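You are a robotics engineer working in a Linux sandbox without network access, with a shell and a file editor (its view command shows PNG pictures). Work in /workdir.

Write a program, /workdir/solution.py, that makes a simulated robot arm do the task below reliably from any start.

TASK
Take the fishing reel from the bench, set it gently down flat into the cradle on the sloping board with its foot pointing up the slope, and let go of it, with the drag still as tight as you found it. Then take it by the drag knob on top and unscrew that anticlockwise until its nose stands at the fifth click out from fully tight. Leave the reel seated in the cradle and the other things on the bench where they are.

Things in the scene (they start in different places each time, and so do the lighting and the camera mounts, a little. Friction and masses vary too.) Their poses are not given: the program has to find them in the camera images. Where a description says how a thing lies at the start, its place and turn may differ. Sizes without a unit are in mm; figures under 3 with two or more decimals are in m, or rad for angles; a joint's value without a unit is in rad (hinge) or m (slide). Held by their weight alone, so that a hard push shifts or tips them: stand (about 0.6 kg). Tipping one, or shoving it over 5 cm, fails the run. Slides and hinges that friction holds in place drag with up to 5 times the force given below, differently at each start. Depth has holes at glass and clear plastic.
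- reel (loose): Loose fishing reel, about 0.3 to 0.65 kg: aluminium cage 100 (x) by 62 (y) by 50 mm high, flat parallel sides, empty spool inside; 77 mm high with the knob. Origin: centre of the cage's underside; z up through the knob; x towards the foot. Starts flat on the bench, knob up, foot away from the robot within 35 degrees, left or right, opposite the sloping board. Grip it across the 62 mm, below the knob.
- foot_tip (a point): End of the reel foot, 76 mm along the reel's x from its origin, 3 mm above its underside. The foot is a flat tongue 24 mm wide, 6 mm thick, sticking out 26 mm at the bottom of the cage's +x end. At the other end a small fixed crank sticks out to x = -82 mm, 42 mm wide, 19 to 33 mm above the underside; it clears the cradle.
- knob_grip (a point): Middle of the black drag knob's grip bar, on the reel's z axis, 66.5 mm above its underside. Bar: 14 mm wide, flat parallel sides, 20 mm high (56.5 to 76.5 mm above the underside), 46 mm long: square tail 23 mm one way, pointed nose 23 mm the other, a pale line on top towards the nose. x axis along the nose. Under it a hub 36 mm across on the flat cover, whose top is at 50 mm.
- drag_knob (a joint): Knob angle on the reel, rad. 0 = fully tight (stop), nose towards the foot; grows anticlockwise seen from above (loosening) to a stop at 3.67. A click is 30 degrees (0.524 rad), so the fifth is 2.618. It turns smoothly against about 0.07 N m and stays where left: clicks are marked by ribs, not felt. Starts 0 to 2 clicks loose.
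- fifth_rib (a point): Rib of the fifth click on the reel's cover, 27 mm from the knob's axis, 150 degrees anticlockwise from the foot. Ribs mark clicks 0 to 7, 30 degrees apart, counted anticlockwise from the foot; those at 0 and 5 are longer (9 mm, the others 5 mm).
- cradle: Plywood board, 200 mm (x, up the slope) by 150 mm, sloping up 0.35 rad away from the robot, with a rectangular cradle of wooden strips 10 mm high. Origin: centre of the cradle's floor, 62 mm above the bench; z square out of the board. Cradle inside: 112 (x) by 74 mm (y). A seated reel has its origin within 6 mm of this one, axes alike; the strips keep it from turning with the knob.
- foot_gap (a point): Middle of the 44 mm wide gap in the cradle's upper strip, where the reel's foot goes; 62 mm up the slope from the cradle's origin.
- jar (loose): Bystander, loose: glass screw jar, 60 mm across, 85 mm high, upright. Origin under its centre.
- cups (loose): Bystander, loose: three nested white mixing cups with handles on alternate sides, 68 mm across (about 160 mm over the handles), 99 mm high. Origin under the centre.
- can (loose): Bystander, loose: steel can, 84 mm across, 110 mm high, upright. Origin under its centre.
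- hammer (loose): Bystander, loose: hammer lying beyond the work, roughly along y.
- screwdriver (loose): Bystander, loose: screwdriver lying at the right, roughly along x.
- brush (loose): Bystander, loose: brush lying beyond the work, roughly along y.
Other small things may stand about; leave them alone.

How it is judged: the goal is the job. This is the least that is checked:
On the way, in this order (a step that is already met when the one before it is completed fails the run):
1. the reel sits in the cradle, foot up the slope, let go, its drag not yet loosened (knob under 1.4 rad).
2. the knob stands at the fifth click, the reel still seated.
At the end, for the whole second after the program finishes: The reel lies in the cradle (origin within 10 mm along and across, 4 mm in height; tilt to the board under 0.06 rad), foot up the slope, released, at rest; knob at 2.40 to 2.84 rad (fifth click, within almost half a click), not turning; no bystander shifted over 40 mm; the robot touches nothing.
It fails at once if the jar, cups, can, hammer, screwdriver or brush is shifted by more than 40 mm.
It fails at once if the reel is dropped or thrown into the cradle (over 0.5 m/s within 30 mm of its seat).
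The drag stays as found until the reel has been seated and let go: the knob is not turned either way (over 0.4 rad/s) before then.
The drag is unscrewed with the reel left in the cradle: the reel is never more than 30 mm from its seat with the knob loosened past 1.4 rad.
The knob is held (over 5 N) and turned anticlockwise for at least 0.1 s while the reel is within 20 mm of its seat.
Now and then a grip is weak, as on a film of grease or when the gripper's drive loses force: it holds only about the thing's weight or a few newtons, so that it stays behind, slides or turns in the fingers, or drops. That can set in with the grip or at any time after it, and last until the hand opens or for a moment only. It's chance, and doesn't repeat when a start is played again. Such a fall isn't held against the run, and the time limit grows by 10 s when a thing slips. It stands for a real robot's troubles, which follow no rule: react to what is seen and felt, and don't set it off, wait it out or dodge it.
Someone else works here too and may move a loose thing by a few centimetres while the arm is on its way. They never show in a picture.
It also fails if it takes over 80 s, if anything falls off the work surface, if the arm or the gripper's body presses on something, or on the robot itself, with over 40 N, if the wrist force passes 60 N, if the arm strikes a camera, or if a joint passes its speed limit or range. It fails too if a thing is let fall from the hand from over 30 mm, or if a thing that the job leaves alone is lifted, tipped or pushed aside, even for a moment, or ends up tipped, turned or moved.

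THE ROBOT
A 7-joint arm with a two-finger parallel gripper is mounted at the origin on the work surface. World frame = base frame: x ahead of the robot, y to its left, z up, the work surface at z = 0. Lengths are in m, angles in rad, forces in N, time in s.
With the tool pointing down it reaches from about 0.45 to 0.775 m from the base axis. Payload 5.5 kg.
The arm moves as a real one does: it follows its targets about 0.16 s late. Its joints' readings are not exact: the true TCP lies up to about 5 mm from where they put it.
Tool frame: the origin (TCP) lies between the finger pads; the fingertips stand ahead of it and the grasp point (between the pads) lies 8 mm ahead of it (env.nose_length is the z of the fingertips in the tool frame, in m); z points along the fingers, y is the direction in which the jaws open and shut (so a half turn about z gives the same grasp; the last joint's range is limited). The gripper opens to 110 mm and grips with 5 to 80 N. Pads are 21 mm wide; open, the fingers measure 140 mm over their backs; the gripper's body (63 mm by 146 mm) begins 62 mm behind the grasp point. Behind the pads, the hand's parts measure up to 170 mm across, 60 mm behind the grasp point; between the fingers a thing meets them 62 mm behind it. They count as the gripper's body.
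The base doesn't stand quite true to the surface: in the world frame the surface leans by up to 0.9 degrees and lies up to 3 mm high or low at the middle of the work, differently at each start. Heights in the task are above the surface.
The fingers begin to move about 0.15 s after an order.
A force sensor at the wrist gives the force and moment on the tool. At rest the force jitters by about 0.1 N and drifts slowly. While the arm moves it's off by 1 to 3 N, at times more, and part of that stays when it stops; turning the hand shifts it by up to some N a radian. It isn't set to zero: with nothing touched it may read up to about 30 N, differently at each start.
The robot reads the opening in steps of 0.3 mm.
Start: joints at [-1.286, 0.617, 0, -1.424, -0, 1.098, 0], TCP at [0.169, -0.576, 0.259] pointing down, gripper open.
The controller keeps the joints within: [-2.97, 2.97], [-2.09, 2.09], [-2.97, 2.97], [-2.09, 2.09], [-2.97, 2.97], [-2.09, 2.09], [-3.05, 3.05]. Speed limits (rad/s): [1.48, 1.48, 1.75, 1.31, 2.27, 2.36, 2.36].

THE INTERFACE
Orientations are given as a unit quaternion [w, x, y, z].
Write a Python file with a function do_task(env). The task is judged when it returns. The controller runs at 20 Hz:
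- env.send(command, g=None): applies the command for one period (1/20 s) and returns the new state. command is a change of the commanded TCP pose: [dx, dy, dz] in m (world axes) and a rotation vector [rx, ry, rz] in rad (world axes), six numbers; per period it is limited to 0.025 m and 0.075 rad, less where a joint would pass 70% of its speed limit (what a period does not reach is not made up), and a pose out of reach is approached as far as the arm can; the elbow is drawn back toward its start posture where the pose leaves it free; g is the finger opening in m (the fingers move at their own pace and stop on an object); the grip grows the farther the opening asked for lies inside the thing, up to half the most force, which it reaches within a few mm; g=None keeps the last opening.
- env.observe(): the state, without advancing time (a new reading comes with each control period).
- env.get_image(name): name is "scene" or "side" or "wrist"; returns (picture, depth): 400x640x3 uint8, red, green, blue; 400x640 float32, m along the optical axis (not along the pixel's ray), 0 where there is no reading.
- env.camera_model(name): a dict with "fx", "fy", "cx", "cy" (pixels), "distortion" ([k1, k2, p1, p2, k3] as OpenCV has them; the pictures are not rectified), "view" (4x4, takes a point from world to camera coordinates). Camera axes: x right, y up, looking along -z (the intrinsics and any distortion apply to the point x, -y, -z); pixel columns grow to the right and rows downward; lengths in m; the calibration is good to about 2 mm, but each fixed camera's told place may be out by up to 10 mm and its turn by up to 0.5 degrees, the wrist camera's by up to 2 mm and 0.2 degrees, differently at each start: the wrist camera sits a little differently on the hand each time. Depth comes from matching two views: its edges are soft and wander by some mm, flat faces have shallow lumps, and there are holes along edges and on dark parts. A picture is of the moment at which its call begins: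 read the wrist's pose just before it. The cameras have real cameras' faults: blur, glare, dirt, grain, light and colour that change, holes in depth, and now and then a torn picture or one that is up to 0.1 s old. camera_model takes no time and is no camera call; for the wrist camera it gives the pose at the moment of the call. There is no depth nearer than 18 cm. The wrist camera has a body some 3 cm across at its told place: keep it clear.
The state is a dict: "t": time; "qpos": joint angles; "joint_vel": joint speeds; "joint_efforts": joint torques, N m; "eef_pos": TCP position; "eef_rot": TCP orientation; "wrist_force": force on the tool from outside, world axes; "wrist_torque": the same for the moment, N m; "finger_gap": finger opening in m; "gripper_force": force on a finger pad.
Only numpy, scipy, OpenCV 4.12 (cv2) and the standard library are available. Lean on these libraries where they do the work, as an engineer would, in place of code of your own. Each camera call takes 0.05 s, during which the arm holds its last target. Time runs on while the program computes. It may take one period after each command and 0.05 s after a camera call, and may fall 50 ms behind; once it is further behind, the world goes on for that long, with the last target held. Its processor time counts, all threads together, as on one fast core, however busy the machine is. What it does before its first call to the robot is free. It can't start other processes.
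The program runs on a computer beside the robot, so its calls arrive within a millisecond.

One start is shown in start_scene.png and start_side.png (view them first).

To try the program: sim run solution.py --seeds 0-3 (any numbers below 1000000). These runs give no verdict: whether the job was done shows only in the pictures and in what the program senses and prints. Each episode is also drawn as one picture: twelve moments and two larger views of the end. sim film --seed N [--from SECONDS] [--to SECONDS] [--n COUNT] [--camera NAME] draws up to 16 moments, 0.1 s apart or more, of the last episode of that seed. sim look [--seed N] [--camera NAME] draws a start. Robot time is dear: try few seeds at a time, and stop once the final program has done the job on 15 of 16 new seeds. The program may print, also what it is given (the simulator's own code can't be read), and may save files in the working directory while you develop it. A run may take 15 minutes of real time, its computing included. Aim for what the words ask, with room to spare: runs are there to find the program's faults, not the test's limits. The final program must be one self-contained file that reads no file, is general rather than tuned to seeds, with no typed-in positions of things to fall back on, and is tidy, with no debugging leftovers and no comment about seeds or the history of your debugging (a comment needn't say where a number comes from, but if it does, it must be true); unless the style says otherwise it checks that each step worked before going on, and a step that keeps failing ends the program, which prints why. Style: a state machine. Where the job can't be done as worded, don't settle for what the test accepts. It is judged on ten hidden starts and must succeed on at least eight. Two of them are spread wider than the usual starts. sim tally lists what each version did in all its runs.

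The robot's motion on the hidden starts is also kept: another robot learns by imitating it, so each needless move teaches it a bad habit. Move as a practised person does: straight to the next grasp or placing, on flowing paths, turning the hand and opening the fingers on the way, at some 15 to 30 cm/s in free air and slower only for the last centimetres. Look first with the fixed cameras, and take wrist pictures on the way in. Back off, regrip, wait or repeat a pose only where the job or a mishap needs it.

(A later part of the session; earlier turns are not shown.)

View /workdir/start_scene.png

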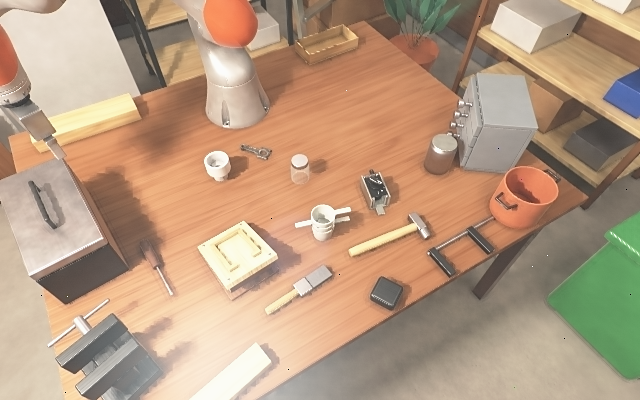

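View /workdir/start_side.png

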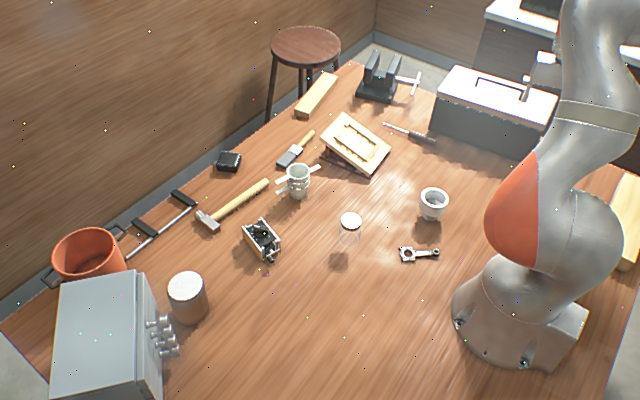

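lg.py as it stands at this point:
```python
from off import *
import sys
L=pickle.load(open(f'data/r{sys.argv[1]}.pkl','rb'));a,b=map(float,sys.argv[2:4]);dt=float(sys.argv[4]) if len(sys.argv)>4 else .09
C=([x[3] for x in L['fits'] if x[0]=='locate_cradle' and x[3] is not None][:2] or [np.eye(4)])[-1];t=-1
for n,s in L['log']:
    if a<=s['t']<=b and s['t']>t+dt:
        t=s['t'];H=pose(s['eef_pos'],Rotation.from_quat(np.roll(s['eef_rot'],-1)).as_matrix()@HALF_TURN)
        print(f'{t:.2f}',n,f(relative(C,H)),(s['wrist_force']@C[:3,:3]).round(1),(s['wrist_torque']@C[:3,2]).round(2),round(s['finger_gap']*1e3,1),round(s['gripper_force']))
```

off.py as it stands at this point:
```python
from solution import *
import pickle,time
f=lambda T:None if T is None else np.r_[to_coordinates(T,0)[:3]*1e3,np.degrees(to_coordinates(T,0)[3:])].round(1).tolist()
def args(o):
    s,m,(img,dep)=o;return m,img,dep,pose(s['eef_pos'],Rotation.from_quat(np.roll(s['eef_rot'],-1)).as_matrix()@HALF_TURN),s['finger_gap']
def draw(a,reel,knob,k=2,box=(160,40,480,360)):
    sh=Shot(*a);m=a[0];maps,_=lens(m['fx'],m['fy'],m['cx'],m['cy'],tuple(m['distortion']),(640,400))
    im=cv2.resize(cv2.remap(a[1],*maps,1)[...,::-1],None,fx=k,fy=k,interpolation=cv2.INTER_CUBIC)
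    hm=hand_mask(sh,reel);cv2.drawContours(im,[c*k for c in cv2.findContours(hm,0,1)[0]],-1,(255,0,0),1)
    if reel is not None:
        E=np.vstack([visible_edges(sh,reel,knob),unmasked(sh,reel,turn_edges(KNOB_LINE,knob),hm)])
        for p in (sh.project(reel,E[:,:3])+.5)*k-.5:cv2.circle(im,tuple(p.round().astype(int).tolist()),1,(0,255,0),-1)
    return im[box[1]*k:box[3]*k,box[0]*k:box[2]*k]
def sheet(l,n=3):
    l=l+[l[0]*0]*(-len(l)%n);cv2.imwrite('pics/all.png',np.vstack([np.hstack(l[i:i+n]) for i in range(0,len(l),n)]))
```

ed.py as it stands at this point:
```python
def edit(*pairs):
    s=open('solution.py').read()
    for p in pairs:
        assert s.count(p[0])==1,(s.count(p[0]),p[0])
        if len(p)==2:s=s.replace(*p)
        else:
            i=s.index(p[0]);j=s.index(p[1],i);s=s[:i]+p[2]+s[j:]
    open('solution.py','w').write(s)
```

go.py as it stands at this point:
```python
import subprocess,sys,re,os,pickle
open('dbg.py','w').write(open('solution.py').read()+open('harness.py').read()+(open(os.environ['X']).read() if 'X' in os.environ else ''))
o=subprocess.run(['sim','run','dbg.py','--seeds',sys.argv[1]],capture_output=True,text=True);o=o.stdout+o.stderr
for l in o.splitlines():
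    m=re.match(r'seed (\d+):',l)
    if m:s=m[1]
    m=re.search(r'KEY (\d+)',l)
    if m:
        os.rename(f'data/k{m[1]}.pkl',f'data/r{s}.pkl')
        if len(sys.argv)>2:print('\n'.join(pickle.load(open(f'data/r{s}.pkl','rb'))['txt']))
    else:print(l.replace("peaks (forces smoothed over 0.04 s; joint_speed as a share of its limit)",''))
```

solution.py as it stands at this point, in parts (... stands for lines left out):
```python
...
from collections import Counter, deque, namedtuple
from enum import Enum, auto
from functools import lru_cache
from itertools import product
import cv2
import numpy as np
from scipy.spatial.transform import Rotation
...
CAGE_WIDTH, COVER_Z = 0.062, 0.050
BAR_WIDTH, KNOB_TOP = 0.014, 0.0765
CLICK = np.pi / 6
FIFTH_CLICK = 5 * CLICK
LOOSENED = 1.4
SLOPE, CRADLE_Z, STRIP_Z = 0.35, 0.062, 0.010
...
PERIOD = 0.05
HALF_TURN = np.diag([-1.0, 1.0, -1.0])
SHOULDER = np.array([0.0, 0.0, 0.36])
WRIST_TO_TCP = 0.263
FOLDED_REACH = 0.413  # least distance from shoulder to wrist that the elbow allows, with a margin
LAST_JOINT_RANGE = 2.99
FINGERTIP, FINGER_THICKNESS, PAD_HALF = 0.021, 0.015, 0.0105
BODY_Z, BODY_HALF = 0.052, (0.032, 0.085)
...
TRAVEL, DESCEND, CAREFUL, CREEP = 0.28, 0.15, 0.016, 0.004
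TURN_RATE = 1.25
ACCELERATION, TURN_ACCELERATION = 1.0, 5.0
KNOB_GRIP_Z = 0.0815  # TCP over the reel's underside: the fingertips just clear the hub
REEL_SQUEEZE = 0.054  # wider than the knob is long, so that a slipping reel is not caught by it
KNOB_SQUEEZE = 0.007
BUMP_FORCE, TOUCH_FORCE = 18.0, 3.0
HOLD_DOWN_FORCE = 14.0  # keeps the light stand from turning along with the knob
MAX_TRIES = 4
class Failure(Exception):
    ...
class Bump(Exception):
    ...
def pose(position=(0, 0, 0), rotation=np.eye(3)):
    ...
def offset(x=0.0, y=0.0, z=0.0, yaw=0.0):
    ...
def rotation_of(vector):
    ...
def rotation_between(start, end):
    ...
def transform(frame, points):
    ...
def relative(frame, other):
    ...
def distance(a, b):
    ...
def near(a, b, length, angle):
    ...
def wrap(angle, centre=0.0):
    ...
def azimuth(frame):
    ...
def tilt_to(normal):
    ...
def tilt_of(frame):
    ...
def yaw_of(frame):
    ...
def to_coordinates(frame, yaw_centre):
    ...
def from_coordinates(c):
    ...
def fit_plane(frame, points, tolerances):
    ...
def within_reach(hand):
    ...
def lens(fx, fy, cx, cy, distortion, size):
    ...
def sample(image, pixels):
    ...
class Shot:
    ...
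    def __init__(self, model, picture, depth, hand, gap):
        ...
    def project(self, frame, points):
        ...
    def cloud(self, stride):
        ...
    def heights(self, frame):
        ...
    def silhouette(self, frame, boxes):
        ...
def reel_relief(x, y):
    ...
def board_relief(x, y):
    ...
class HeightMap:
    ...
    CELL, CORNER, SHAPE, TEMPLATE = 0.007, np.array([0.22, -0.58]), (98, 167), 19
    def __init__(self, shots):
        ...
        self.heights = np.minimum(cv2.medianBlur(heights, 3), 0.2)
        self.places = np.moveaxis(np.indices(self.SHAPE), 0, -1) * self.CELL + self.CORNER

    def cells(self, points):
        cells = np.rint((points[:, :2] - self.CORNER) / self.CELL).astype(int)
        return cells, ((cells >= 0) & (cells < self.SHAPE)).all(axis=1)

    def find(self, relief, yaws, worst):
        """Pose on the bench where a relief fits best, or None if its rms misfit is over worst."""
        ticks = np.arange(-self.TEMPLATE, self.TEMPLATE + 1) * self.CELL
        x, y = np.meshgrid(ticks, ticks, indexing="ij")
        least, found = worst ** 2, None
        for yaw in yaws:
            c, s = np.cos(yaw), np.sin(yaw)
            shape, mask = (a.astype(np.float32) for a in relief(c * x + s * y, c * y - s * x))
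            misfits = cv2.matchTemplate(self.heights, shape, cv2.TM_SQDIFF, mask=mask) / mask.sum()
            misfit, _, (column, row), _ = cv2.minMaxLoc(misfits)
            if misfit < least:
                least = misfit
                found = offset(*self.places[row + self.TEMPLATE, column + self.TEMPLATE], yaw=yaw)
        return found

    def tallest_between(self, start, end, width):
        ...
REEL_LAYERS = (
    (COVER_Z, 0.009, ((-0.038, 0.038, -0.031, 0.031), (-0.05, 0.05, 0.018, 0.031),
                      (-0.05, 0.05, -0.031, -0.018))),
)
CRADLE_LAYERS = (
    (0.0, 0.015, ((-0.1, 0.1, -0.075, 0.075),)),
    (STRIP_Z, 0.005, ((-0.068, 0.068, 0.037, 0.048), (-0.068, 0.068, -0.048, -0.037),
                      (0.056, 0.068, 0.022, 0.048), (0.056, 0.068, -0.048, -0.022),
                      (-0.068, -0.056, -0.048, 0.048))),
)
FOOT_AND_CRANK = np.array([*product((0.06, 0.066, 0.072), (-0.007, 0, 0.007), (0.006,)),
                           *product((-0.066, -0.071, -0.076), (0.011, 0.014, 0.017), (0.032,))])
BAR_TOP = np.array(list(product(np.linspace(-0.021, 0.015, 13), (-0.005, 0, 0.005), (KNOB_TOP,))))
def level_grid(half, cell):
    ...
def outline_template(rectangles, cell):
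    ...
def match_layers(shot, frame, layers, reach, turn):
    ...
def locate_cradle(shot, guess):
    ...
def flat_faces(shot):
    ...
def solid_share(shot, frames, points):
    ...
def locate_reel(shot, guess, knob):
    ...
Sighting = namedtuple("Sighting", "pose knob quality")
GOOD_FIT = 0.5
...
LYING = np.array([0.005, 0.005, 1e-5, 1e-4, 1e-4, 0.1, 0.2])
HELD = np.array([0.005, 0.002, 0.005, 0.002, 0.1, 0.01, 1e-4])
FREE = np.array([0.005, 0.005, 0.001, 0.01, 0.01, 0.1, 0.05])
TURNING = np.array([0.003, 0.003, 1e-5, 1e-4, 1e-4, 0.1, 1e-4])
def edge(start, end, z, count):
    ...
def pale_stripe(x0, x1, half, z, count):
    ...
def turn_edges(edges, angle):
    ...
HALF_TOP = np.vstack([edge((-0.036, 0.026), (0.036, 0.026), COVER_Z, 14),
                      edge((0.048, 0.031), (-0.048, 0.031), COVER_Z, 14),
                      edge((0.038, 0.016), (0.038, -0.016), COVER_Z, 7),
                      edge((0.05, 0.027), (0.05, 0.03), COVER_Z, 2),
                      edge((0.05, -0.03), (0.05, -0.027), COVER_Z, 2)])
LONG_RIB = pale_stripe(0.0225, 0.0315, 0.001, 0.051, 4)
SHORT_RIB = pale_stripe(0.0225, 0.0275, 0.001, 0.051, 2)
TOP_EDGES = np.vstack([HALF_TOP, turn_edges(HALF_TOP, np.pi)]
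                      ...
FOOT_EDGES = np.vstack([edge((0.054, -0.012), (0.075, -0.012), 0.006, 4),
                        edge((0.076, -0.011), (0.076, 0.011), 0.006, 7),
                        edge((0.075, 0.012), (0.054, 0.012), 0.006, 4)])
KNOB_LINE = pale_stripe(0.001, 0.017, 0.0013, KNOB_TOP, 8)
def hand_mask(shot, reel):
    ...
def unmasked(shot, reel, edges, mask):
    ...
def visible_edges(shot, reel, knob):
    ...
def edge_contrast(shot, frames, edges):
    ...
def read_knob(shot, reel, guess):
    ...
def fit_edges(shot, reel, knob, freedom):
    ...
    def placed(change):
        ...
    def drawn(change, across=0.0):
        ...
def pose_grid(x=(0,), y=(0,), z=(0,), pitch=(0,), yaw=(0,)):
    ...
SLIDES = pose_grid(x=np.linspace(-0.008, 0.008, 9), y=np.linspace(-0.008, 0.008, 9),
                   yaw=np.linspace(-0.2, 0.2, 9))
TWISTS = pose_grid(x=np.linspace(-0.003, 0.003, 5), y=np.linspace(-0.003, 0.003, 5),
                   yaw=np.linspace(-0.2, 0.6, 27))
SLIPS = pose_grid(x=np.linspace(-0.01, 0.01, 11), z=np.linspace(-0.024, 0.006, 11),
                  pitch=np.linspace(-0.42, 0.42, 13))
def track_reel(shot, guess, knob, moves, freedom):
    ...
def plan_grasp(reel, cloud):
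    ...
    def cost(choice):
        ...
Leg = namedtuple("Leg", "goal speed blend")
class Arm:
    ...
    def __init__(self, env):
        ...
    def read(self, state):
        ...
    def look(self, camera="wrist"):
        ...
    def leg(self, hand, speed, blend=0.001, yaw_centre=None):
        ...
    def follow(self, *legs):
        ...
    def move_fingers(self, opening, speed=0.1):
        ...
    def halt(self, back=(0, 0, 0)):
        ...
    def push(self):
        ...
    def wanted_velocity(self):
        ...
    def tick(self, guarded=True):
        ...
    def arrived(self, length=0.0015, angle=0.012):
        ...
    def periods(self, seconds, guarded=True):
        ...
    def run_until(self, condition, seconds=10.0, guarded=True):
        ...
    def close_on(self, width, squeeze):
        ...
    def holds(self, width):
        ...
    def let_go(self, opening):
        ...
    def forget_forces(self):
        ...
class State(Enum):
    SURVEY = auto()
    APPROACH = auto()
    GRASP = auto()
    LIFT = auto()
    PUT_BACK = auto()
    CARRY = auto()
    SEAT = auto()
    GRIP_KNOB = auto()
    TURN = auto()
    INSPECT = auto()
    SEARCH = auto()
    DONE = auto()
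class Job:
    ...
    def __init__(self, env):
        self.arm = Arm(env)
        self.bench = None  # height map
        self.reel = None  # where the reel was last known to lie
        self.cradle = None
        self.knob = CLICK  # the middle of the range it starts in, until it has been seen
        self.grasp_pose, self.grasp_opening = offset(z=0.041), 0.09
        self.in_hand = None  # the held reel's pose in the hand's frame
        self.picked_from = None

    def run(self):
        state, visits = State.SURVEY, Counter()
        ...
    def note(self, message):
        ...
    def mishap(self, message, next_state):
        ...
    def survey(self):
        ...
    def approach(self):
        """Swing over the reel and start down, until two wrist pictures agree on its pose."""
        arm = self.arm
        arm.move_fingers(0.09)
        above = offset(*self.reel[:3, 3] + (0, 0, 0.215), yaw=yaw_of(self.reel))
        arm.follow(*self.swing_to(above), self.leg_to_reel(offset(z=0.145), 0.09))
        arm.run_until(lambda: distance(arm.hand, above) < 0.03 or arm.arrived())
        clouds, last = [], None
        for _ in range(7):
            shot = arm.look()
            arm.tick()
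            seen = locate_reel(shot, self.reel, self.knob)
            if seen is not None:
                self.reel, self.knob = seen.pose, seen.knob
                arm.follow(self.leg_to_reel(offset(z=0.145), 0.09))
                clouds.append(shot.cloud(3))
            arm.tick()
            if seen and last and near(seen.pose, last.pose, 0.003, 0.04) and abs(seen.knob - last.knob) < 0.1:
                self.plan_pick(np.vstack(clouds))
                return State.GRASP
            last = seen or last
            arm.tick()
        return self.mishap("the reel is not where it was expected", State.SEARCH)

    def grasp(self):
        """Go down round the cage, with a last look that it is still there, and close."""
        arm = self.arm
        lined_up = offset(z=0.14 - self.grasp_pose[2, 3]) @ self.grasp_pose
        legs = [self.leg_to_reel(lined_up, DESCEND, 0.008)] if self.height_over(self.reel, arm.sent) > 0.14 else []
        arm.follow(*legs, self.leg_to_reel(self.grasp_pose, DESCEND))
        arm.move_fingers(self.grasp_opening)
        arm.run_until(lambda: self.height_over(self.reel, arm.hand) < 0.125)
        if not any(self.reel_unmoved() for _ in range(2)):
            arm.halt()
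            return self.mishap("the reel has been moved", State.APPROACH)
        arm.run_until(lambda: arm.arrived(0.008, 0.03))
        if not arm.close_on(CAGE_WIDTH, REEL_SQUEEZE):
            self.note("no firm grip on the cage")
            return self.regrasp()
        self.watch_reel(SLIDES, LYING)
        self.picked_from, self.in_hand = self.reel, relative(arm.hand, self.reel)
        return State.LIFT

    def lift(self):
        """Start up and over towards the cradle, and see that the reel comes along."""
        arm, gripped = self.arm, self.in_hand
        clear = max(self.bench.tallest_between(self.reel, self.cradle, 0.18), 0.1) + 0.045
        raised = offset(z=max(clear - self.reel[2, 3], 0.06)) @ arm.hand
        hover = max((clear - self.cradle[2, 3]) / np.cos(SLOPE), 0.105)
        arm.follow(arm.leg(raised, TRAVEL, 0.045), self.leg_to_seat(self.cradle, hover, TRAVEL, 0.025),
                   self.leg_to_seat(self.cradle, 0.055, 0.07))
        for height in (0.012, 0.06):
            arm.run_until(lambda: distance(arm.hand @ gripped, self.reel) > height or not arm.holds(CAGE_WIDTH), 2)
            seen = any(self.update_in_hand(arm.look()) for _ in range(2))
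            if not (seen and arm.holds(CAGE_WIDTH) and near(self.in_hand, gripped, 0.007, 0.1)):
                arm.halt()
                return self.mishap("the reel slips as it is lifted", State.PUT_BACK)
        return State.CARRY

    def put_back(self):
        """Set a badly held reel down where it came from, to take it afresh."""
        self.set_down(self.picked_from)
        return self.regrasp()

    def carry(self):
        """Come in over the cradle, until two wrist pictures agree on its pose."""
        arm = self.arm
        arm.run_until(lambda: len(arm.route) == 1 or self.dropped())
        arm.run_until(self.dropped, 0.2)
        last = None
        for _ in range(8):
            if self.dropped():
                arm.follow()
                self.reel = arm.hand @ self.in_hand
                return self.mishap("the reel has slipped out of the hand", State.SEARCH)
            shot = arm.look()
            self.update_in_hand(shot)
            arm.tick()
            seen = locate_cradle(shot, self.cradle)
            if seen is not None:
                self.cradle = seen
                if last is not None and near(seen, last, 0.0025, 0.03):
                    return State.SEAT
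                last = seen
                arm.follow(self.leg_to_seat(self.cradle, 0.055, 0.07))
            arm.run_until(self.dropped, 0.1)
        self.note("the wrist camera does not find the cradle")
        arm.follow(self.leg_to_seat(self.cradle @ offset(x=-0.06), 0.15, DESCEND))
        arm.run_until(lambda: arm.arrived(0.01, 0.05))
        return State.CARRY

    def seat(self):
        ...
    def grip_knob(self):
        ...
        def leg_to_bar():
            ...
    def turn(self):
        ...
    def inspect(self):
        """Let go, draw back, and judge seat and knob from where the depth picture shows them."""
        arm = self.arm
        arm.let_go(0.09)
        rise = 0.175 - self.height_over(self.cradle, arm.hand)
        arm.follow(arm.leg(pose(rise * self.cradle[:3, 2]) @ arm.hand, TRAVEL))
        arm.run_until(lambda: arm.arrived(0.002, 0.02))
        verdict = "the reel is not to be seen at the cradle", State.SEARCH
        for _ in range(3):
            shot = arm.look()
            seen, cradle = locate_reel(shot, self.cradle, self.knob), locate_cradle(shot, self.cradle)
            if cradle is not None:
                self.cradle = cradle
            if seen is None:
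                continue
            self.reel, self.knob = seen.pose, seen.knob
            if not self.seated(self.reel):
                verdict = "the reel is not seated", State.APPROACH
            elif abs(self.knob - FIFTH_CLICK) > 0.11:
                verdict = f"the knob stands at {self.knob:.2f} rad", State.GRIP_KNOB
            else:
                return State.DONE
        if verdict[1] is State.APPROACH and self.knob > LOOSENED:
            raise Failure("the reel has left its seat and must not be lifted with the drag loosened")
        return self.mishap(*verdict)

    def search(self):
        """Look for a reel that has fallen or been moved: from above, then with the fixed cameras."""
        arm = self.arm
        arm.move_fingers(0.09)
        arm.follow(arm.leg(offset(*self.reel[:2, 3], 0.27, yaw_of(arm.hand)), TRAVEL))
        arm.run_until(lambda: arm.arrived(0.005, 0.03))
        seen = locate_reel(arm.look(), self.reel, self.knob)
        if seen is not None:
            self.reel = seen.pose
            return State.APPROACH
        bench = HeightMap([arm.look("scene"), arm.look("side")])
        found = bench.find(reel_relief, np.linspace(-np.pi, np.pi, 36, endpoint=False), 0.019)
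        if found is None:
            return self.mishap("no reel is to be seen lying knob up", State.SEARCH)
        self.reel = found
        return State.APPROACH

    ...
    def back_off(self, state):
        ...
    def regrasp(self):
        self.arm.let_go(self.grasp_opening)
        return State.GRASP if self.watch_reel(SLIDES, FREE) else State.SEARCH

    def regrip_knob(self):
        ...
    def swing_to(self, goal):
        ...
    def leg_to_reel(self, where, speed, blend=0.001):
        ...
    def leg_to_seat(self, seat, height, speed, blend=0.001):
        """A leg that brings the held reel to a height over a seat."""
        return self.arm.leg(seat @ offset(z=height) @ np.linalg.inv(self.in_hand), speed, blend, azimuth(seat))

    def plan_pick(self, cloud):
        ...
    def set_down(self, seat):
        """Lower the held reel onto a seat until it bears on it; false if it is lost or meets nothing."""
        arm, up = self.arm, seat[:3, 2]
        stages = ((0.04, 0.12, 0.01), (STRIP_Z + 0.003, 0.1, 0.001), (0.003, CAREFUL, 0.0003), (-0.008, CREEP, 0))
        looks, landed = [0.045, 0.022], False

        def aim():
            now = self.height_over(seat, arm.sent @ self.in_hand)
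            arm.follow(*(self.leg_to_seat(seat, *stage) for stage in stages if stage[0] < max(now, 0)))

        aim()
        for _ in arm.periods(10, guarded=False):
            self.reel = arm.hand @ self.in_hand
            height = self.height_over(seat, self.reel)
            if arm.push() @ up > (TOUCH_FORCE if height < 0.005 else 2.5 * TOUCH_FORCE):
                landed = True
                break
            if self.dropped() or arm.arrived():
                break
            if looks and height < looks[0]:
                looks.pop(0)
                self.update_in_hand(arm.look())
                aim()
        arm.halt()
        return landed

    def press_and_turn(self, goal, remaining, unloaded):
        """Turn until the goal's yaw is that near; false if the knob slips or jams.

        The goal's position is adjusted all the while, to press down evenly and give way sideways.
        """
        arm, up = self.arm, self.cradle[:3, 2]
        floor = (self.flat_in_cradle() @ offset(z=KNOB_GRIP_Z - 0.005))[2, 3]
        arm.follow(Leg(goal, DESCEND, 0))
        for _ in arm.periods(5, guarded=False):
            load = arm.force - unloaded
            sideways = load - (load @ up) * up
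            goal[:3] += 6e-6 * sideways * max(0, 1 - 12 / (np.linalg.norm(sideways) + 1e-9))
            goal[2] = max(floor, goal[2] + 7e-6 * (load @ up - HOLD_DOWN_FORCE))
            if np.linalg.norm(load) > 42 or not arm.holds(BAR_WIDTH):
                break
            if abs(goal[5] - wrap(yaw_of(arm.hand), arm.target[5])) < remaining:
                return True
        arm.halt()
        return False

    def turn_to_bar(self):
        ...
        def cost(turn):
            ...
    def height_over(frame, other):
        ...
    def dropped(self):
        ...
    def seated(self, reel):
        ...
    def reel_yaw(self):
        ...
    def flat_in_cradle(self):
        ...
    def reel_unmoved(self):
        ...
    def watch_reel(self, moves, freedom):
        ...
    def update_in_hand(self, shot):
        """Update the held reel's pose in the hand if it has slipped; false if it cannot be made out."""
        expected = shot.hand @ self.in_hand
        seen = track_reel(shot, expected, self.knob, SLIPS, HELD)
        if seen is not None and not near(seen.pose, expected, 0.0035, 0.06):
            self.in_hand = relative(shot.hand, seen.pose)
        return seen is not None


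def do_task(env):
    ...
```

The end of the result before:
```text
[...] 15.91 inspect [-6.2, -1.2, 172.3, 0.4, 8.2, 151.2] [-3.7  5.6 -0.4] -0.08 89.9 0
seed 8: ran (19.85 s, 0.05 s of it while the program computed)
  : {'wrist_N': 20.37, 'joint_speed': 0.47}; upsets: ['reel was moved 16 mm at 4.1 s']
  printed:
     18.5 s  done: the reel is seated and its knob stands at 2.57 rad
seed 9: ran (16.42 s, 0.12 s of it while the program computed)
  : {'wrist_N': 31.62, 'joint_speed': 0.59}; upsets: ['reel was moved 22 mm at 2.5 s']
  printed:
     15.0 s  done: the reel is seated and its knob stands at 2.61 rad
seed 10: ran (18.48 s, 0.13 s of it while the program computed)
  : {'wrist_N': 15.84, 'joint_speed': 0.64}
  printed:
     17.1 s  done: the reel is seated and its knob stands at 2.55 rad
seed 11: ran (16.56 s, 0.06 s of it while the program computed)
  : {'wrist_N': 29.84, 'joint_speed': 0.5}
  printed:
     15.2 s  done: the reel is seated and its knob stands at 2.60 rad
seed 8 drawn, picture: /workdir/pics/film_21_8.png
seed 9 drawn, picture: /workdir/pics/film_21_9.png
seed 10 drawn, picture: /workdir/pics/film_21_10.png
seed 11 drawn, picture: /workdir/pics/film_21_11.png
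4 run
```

```bash
cd /workdir; cat > tx.py <<'E'
import pickle,sys
print('\n'.join(pickle.load(open(f'data/r{sys.argv[1]}.pkl','rb'))['txt']))
E
python3 tx.py 8 | head -8; python3 tx.py 9 | head -8; python3 tx.py 10 | tail -9; python3 lg.py 9 11.4 14.2 .14
cat > pk.py <<'E'
from off import *
import sys
for s in sys.argv[1:]:
    L=pickle.load(open(f'data/r{s}.pkl','rb'));o={}
    for n,x in L['log']:o.setdefault(n,[]).append(x['wrist_force'])
    C=[x[3] for x in L['fits'] if x[0]=='locate_cradle' and x[3] is not None];R=[x[3] for x in L['fits'] if x[0]=='locate_reel' and x[3]][-1]
    print(s,{k:int(np.ptp(np.array(v)[:,2])) for k,v in o.items() if k in('grasp','seat','grip_knob','turn')},'stand',f(relative(C[1],C[-1])),'reel',f(relative(C[-1],R[0])),'minq',min(round(float(x[3][2]),2) if x[3] else 0 for x in L['fits'] if x[0]!='locate_cradle'))
E
python3 pk.py 0 4 5 6 7 8 9 10 11
```

View /workdir/pics/film_21_10.png

```text
0.00 survey q=[-1.29  0.62 -0.   -1.42  0.    1.1   0.  ] F=[-0.2  0.2  5. ]
0.05 approach q=[-1.29  0.62  0.   -1.42 -0.    1.1  -0.  ] F=[-0.1  0.2  5. ] [514.0, 253.0, 0.0, -0.0, 0.0, 25.8] [563.0, -258.0, 62.0, -2.0, -20.0, -5.7]
   4.05 #2 locate_reel ('w', [501.4, 264.9, 2.1, 0.1, 0.1, 33.2], 0.52, 0.98) 55ms
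   4.25 #3 locate_reel ('w', [510.0, 278.0, 2.1, 0.3, 0.2, 32.7], 0.52, 0.97) 38ms
   4.45 #4 locate_reel ('w', [509.9, 278.0, 2.1, 0.4, 0.2, 32.7], 0.52, 0.98) 45ms
4.50 grasp q=[ 0.28  0.67  0.27 -1.57 -0.21  0.93  0.13] F=[10.4  2.7  5.5] [0.0, 0.0, 41.0, -0.0, 0.0, 0.0] 0.09
   5.05 #5 track_reel ('w', [509.6, 277.4, 1.9, -0.2, 0.3, 32.7], 0.52, 0.95) 10ms
   6.15 #6 track_reel ('w', [508.6, 279.2, 2.1, 0.4, 0.2, 32.7], 0.53, 0.82) 8ms
0.00 survey q=[-1.29  0.62  0.   -1.42 -0.    1.1   0.  ] F=[-3.1 -2.  -4.3]
0.05 approach q=[-1.29  0.62 -0.   -1.42  0.    1.1  -0.  ] F=[-3.3 -2.  -4.4] [535.0, -146.0, 0.0, -0.0, 0.0, 34.4] [486.0, 323.0, 62.0, 5.9, -19.2, 17.2]
   2.57 #2 locate_reel ('w', [525.6, -173.2, 3.4, -0.2, 0.1, 34.5], 0.45, 0.79) 42ms
   2.77 #3 locate_reel ('w', [525.0, -173.4, 3.3, 0.0, 0.2, 34.1], 0.47, 0.93) 47ms
2.82 grasp q=[-0.52  0.62  0.33 -1.63 -0.24  0.93 -0.69] F=[-6.3  3.1 -3.6] [0.0, 0.0, 41.0, -0.0, 0.0, 0.0] 0.09
   3.42 #4 track_reel ('w', [524.0, -174.0, 2.6, -0.4, 0.7, 34.0], 0.49, 0.96) 7ms
   4.52 #5 track_reel ('w', [523.9, -173.4, 3.3, 0.0, 0.2, 34.1], 0.45, 0.87) 4ms
4.52 lift q=[-0.42  0.87  0.14 -1.65 -0.18  0.63 -0.78] F=[-7.5  2.8 -3.4]
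11.28 grip_knob q=[-0.77  0.71  0.31 -1.9   0.14  0.31 -0.92] F=[4.2 7.2 6.2] [-2.7, 0.1, 0.1, 0.0, 0.0, -0.0]
   13.57 #12 track_reel ('crad', [-1.6, -2.3, 0.2, 0.1, 0.3, -0.7], 1.05, 0.78) 18ms
14.07 turn q=[-0.46  0.6  -0.1  -1.91  0.68  0.47  0.77] F=[ 1.4 11.6 11.1]
   14.97 #13 track_reel ('crad', [-2.2, -0.1, 0.2, 0.1, 0.3, 0.6], 1.86, 0.77) 16ms
   15.47 #14 track_reel ('crad', [-2.7, 1.1, 0.2, 0.1, 0.3, 1.2], 2.39, 0.83) 4ms
   15.93 #15 track_reel ('crad', [-3.0, 1.1, 0.2, 0.1, 0.3, 1.4], 2.61, 0.83) 8ms
15.93 inspect q=[-0.79  0.62  0.32 -1.91  0.15  0.39 -0.39] F=[ 0.4  4.4 19.5]
   17.07 #16 locate_reel ('crad', [-2.7, 1.7, -0.8, 0.5, -0.0, 1.4], 2.55, 0.87) 79ms
   17.07 #16 locate_cradle [525.7, -211.9, 64.0, 4.8, -19.3, 12.7] 38ms
11.42 grip_knob [-5.0, -1.0, 81.5, -0.0, 0.0, 25.4] [-8.   3.8 -1.8] 0.04 32.4 0
11.57 grip_knob [-6.0, -1.2, 81.5, -0.0, 0.0, 25.6] [-8.2  4.1 -2.1] 0.03 18.0 0
11.72 turn [-6.1, -1.2, 81.5, 0.0, -0.0, 25.8] [-6.3  4.  -3.1] -0.07 13.7 40
11.87 turn [-6.1, -1.2, 81.5, 0.0, -0.0, 28.9] [-5.6  3.4 -1. ] -0.08 13.7 40
12.02 turn [-6.0, -1.2, 81.5, 0.0, -0.0, 37.0] [-4.3  2.4  1.8] -0.04 13.7 40
12.17 turn [-5.9, -1.3, 81.5, 0.0, -0.0, 47.3] [-4.4  1.3  4.3] 0.01 13.7 40
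12.32 turn [-5.7, -1.3, 81.5, 0.0, -0.1, 58.0] [-2.7 -0.1  8.9] 0.03 13.7 40
12.47 turn [-5.6, -1.4, 81.5, 0.0, -0.1, 68.7] [-1.9 -1.  13.4] 0.04 13.7 40
12.62 turn [-5.4, -1.4, 81.5, 0.0, -0.1, 79.4] [-0.  -2.6 16.6] 0.06 13.7 40
12.77 turn [-5.2, -1.4, 81.5, 0.0, -0.1, 90.2] [ 1.3 -5.4 20.3] 0.11 13.7 40
12.92 turn [-5.1, -1.4, 81.5, 0.0, -0.1, 100.9] [ 3.2 -5.9 24.5] 0.11 13.7 40
13.07 turn [-4.9, -1.3, 81.6, 0.0, -0.2, 110.9] [ 4.4 -5.2 24.4] 0.15 13.7 40
13.22 turn [-4.8, -1.2, 81.6, 0.0, -0.2, 119.4] [ 4.  -5.6 25.1] 0.14 13.7 40
13.37 turn [-4.8, -1.1, 81.7, 0.0, -0.2, 129.6] [ 3.9 -3.3 21.6] 0.13 13.7 40
13.57 turn [-4.9, -1.0, 81.9, 0.1, -0.1, 141.3] [ 1.6 -1.4 15.4] 0.16 13.7 40
13.72 turn [-4.9, -0.9, 82.0, 0.1, -0.1, 146.1] [-0.3 -0.7 12.2] 0.15 13.7 40
13.87 turn [-5.0, -0.9, 82.1, 0.1, -0.1, 148.5] [-1.6 -0.1 10.1] 0.13 13.7 40
14.02 inspect [-5.1, -0.9, 82.1, 0.1, -0.1, 149.1] [-2.1  0.  10. ] 0.12 13.7 40
14.17 inspect [-6.0, -1.3, 81.8, 0.0, -0.0, 149.3] [-11.8  -1.3  -2.1] 0.2 24.9 0
0 {'grasp': 2, 'seat': 12, 'grip_knob': 9, 'turn': 10} stand [2.4, 1.6, -0.8, 0.1, -0.1, 0.5] reel [-5.3, -0.3, -0.1, -0.1, 0.1, 0.6] minq 0.59
4 {'grasp': 2, 'seat': 8, 'grip_knob': 7, 'turn': 19} stand [-3.8, -3.7, 0.9, 0.1, -0.2, 1.8] reel [-5.0, 2.7, -0.0, 0.1, -0.1, -0.5] minq 0.76
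5 {'grasp': 2, 'seat': 9, 'grip_knob': 11, 'turn': 18} stand [-5.0, -1.5, 1.0, -0.1, -0.4, 0.3] reel [-4.6, 1.3, -0.3, 0.1, -0.1, -0.7] minq 0.66
6 {'grasp': 2, 'seat': 18, 'grip_knob': 4, 'turn': 25} stand [0.5, 0.0, 0.5, 0.4, 0.0, 1.1] reel [-5.5, 0.8, -0.4, 0.0, -0.0, 3.1] minq 0.59
7 {'grasp': 6, 'seat': 15, 'grip_knob': 2, 'turn': 30} stand [-1.1, -5.0, 0.3, -0.1, -0.3, -0.2] reel [-4.4, -0.6, -0.1, 0.0, -0.0, 0.1] minq 0.68
8 {'grasp': 3, 'seat': 14, 'grip_knob': 5, 'turn': 18} stand [1.5, -1.0, -0.1, 0.4, 0.1, 1.8] reel [-4.5, 1.5, -0.1, 0.1, -0.0, 3.9] minq 0.57
9 {'grasp': 3, 'seat': 11, 'grip_knob': 3, 'turn': 30} stand [-1.0, -1.5, 0.5, 0.0, -0.1, 0.0] reel [-5.1, 0.8, -0.1, 0.0, 0.1, -0.6] minq 0.79
10 {'grasp': 3, 'seat': 16, 'grip_knob': 7, 'turn': 10} stand [3.9, 2.6, -0.8, 0.4, -0.1, 0.4] reel [-6.6, -0.9, 0.0, 0.1, 0.0, 1.0] minq 0.77
11 {'grasp': 2, 'seat': 6, 'grip_knob': 10, 'turn': 24} stand [-4.0, -0.2, 2.0, 1.4, -0.2, 3.6] reel [-5.4, 0.1, -0.1, 0.0, -0.0, -0.3] minq 0.72
```

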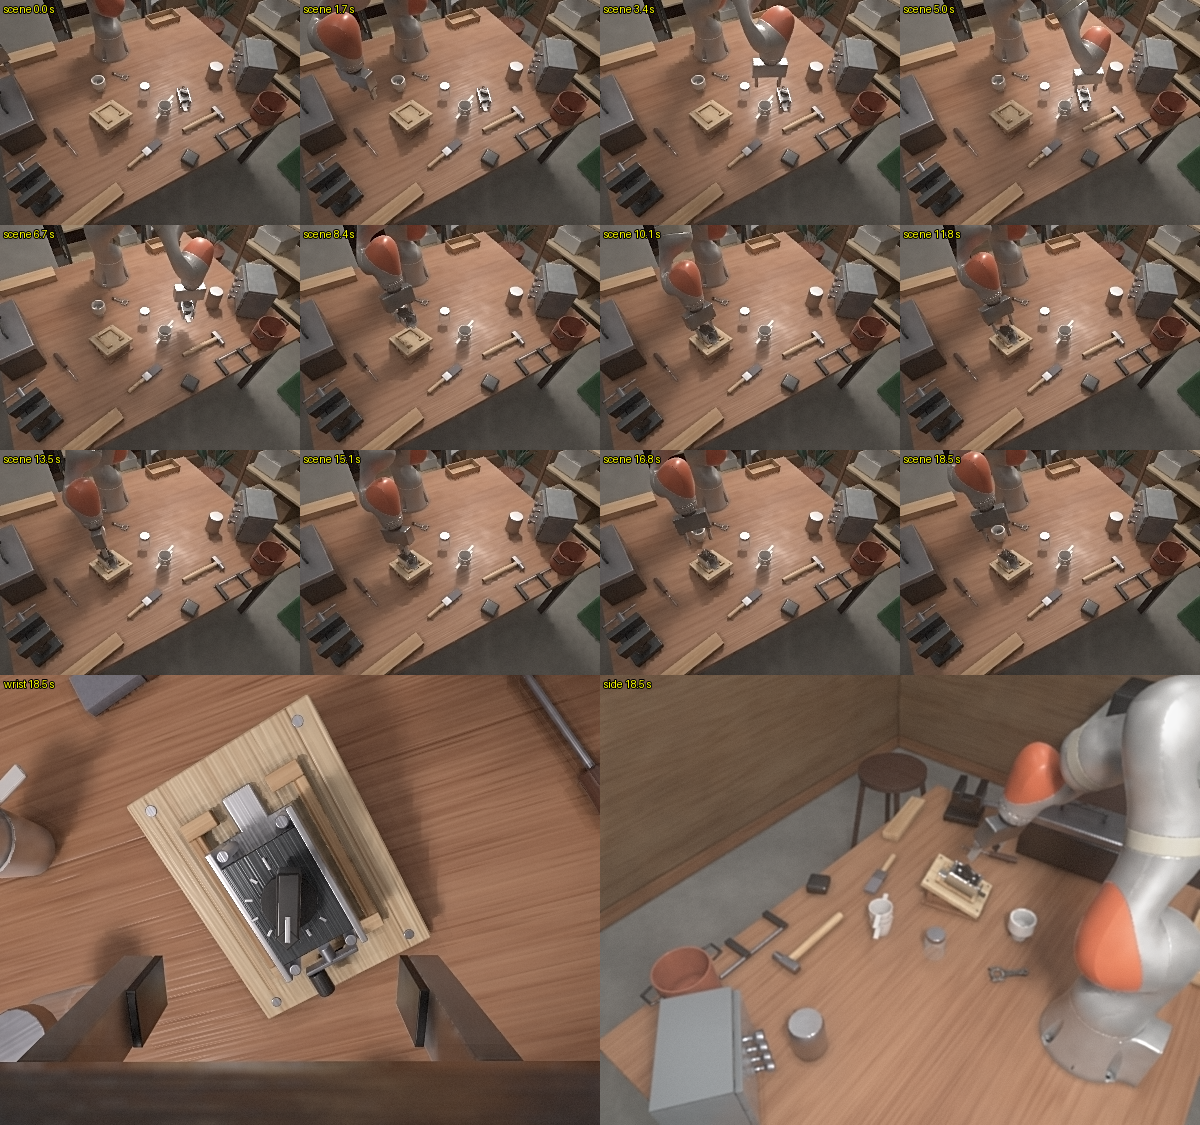

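```bash
cd /workdir; cat > e5.py <<'E'
from ed import edit
edit(
('''    def find(self, relief, yaws, worst):
        """Pose on the bench where a relief fits best, or None if its rms misfit is over worst."""
''','''    def find(self, relief, yaws, worst, ruled_out=()):
        """Pose on the bench where a relief fits best, or None if its rms misfit is over worst."""
        places = self.places[self.TEMPLATE:-self.TEMPLATE, self.TEMPLATE:-self.TEMPLATE]
        allowed = np.ones(places.shape[:2], np.uint8)
        for frame in ruled_out:
            allowed[np.linalg.norm(places - frame[:2, 3], axis=2) < 0.07] = 0
'''),
('cv2.minMaxLoc(misfits)','cv2.minMaxLoc(misfits, allowed)'),
('''                least = misfit
                found = offset(*self.places[row + self.TEMPLATE, column + self.TEMPLATE], yaw=yaw)
''','''                least, found = misfit, offset(*places[row, column], yaw=yaw)
'''),
('''        self.picked_from = None
''','''        self.picked_from = None
        self.slipped = False
        self.empty_places = []  # where the wrist camera looked for the reel in vain
'''),
('''        above = offset(*self.reel[:3, 3] + (0, 0, 0.215), yaw=yaw_of(self.reel))
''','''        height = 0.215 if distance(arm.hand, self.reel) > 0.18 else 0.18
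        above = offset(*self.reel[:3, 3] + (0, 0, height), yaw=yaw_of(self.reel))
'''),
('''        return self.mishap("the reel is not where''','''        self.empty_places.append(self.reel)
        return self.mishap("the reel is not where'''),
('endpoint=False), 0.019)','endpoint=False), 0.022, self.empty_places)'),
('        arm.run_until(lambda: self.height_over(self.reel, arm.hand) < 0.125)','        arm.run_until(lambda: arm.arrived(0.008','''        for height in (0.13, 0.1):
            arm.run_until(lambda: self.height_over(self.reel, arm.hand) < height)
            if not any(self.reel_unmoved() for _ in range(2)):
                arm.halt()
                return self.mishap("the reel has been moved", State.APPROACH)
'''),
('with a last look that it is still there','watching that it is still there'),
('''relative(arm.hand, self.reel)
        return State.LIFT''','''relative(arm.hand, self.reel)
        self.slipped = False
        return State.LIFT'''),
('        arm, gripped = self.arm, self.in_hand\n','        arm, gripped, start = self.arm, self.in_hand, self.arm.hand\n'),
('        raised = offset(z=max(','    def carry(self)','''        raised = offset(z=max(clear - self.reel[2, 3], 0.07)) @ start
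        hover = max((clear - self.cradle[2, 3]) / np.cos(SLOPE), 0.105)
        arm.follow(arm.leg(offset(z=0.02) @ start, 0.07), arm.leg(raised, TRAVEL, 0.045),
                   self.leg_to_seat(self.cradle, hover, TRAVEL, 0.025), self.leg_to_seat(self.cradle, 0.055, 0.07))
        for height in (0.006, 0.045):
            arm.run_until(lambda: distance(arm.hand, start) > height or not arm.holds(CAGE_WIDTH), 2)
            self.update_in_hand(arm.look())
            if not (arm.holds(CAGE_WIDTH) and near(self.in_hand, gripped, 0.004, 0.08)):
                arm.follow()
                return self.mishap("the reel slips as it is lifted", State.PUT_BACK)
        return State.CARRY

    def put_back(self):
        """Set a badly held reel down where it came from, to take it afresh."""
        arm = self.arm
        arm.run_until(lambda: arm.still_periods > 0 and distance(arm.hand, arm.sent) < 0.003, 0.6)
        self.update_in_hand(arm.look())
        if not self.dropped() and self.height_over(self.picked_from, arm.hand @ self.in_hand) > 0.003:
            self.set_down(self.picked_from)
        self.reel = self.picked_from
        return self.regrasp()

'''),
('''        return State.GRASP if self.watch_reel(SLIDES, FREE) else State.SEARCH
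''','''        self.arm.run_until(lambda: self.arm.gap > self.grasp_opening - 0.008, 1)
        return State.GRASP if self.watch_reel(SLIDES, LYING) else State.APPROACH
'''),
('''        return self.arm.leg(seat @ offset(z=height) @ np.linalg.inv(self.in_hand), speed, blend, azimuth(seat))
''','''        reel = seat @ offset(z=height)
        hand = within_reach(reel @ np.linalg.inv(self.in_hand))
        hand[:3, 3] += reel[:3, 3] - (hand @ self.in_hand)[:3, 3]
        return self.arm.leg(hand, speed, blend, azimuth(seat))
'''),
('        stages = ((0.04','        aim()\n        for _','''        looks, landed = [0.05, 0.025], False

        def aim():
            # A reel that has slipped, or cannot be made out, may touch down sooner than reckoned.
            stages = ((0.1, DESCEND, 0.01), (0.04, 0.12, 0.005), (STRIP_Z + 0.003, 0.025 if self.slipped else 0.1, 0.001),
                      (0.003, CAREFUL, 0.0003), (-0.008, CREEP, 0))
            now = self.height_over(seat, arm.sent @ self.in_hand)
            arm.follow(*(self.leg_to_seat(seat, *stage) for stage in stages if stage[0] < max(now, 0)))

'''),
('''        if seen is not None and not near(seen.pose, expected, 0.0035, 0.06):
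            self.in_hand = relative(shot.hand, seen.pose)
        return seen is not None
''','''        if seen is None:
            self.slipped = True
        elif not near(seen.pose, expected, 0.0035, 0.06):
            self.slipped, self.in_hand = True, relative(shot.hand, seen.pose)
'''),
("in the hand if it has slipped; false if it cannot be made out.","in the hand if it has slipped."),
('''            goal[:3] += 6e-6''','''            goal[:3] += 4e-6'''),
('''            goal[2] = max(floor, goal[2] + 7e-6 * (load @ up - HOLD_DOWN_FORCE))
''','''            growth = (arm.forces[-1] - arm.forces[-2]) @ up
            goal[2] = max(floor, goal[2] + 5e-6 * (load @ up - HOLD_DOWN_FORCE) + 2.5e-5 * growth)
'''),
)
E
python3 e5.py; python3 go.py 12-17; python3 pk.py 12 13 14 15 16 17
```

```text
seed 12: ran (16.63 s, 0.13 s of it while the program computed)
  : {'wrist_N': 21.43, 'joint_speed': 0.49}
  printed:
     15.2 s  done: the reel is seated and its knob stands at 2.59 rad
seed 13: ran (16.2 s, 0.15 s of it while the program computed)
  : {'wrist_N': 20.5, 'joint_speed': 0.58}; upsets: ['reel was moved 32 mm at 1.8 s']
  printed:
     14.8 s  done: the reel is seated and its knob stands at 2.60 rad
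seed 14: ran (16.25 s, 0.1 s of it while the program computed)
  : {'wrist_N': 26.68, 'joint_speed': 0.53}
  printed:
     14.8 s  done: the reel is seated and its knob stands at 2.63 rad
seed 15: ran (18.76 s, 0.06 s of it while the program computed)
  : {'wrist_N': 14.52, 'joint_speed': 0.54}
  printed:
     17.4 s  done: the reel is seated and its knob stands at 2.57 rad
seed 16: ran (16.46 s, 0.11 s of it while the program computed)
  : {'wrist_N': 27.68, 'joint_speed': 0.57}; upsets: ['reel was moved 20 mm at 1.7 s']
  printed:
     15.1 s  done: the reel is seated and its knob stands at 2.61 rad
seed 17: ran (21.67 s, 0.12 s of it while the program computed)
  : {'wrist_N': 24.53, 'joint_speed': 0.66}
  printed:
     20.3 s  done: the reel is seated and its knob stands at 2.59 rad
seed 12 drawn, picture: /workdir/pics/film_27_12.png
seed 13 drawn, picture: /workdir/pics/film_27_13.png
seed 14 drawn, picture: /workdir/pics/film_27_14.png
seed 15 drawn, picture: /workdir/pics/film_27_15.png
seed 16 drawn, picture: /workdir/pics/film_27_16.png
seed 17 drawn, picture: /workdir/pics/film_27_17.png
6 run
12 {'grasp': 2, 'seat': 8, 'grip_knob': 2, 'turn': 21} stand [-1.5, -4.0, -0.6, -0.1, -0.4, 0.5] reel [-4.7, -0.0, 0.2, -0.0, -0.1, 0.3] minq 0.76
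13 {'grasp': 3, 'seat': 7, 'grip_knob': 5, 'turn': 18} stand [-1.5, -1.0, 0.6, 0.7, -0.1, 1.2] reel [-4.3, 1.3, -0.1, 0.1, -0.1, 0.7] minq 0.77
14 {'grasp': 4, 'seat': 12, 'grip_knob': 3, 'turn': 26} stand [-1.5, -3.5, 0.6, -0.1, -0.0, 1.0] reel [-4.5, 1.6, -0.2, 0.1, 0.0, -0.6] minq 0.65
15 {'grasp': 3, 'seat': 21, 'grip_knob': 4, 'turn': 10} stand [3.5, -0.1, 0.1, 0.0, -0.1, -0.6] reel [-6.7, 0.6, -0.5, 0.2, -0.1, 0.0] minq 0.57
16 {'grasp': 2, 'seat': 20, 'grip_knob': 3, 'turn': 22} stand [0.1, -5.0, 0.5, 0.2, -0.4, 1.1] reel [-5.3, 0.4, -0.2, 0.0, 0.0, -0.3] minq 0.77
17 {'grasp': 2, 'seat': 15, 'grip_knob': 4, 'turn': 24} stand [0.0, -1.0, 0.2, 0.0, 0.1, 0.1] reel [-5.9, 0.9, -0.5, 0.1, -0.0, 0.1] minq 0.69
```

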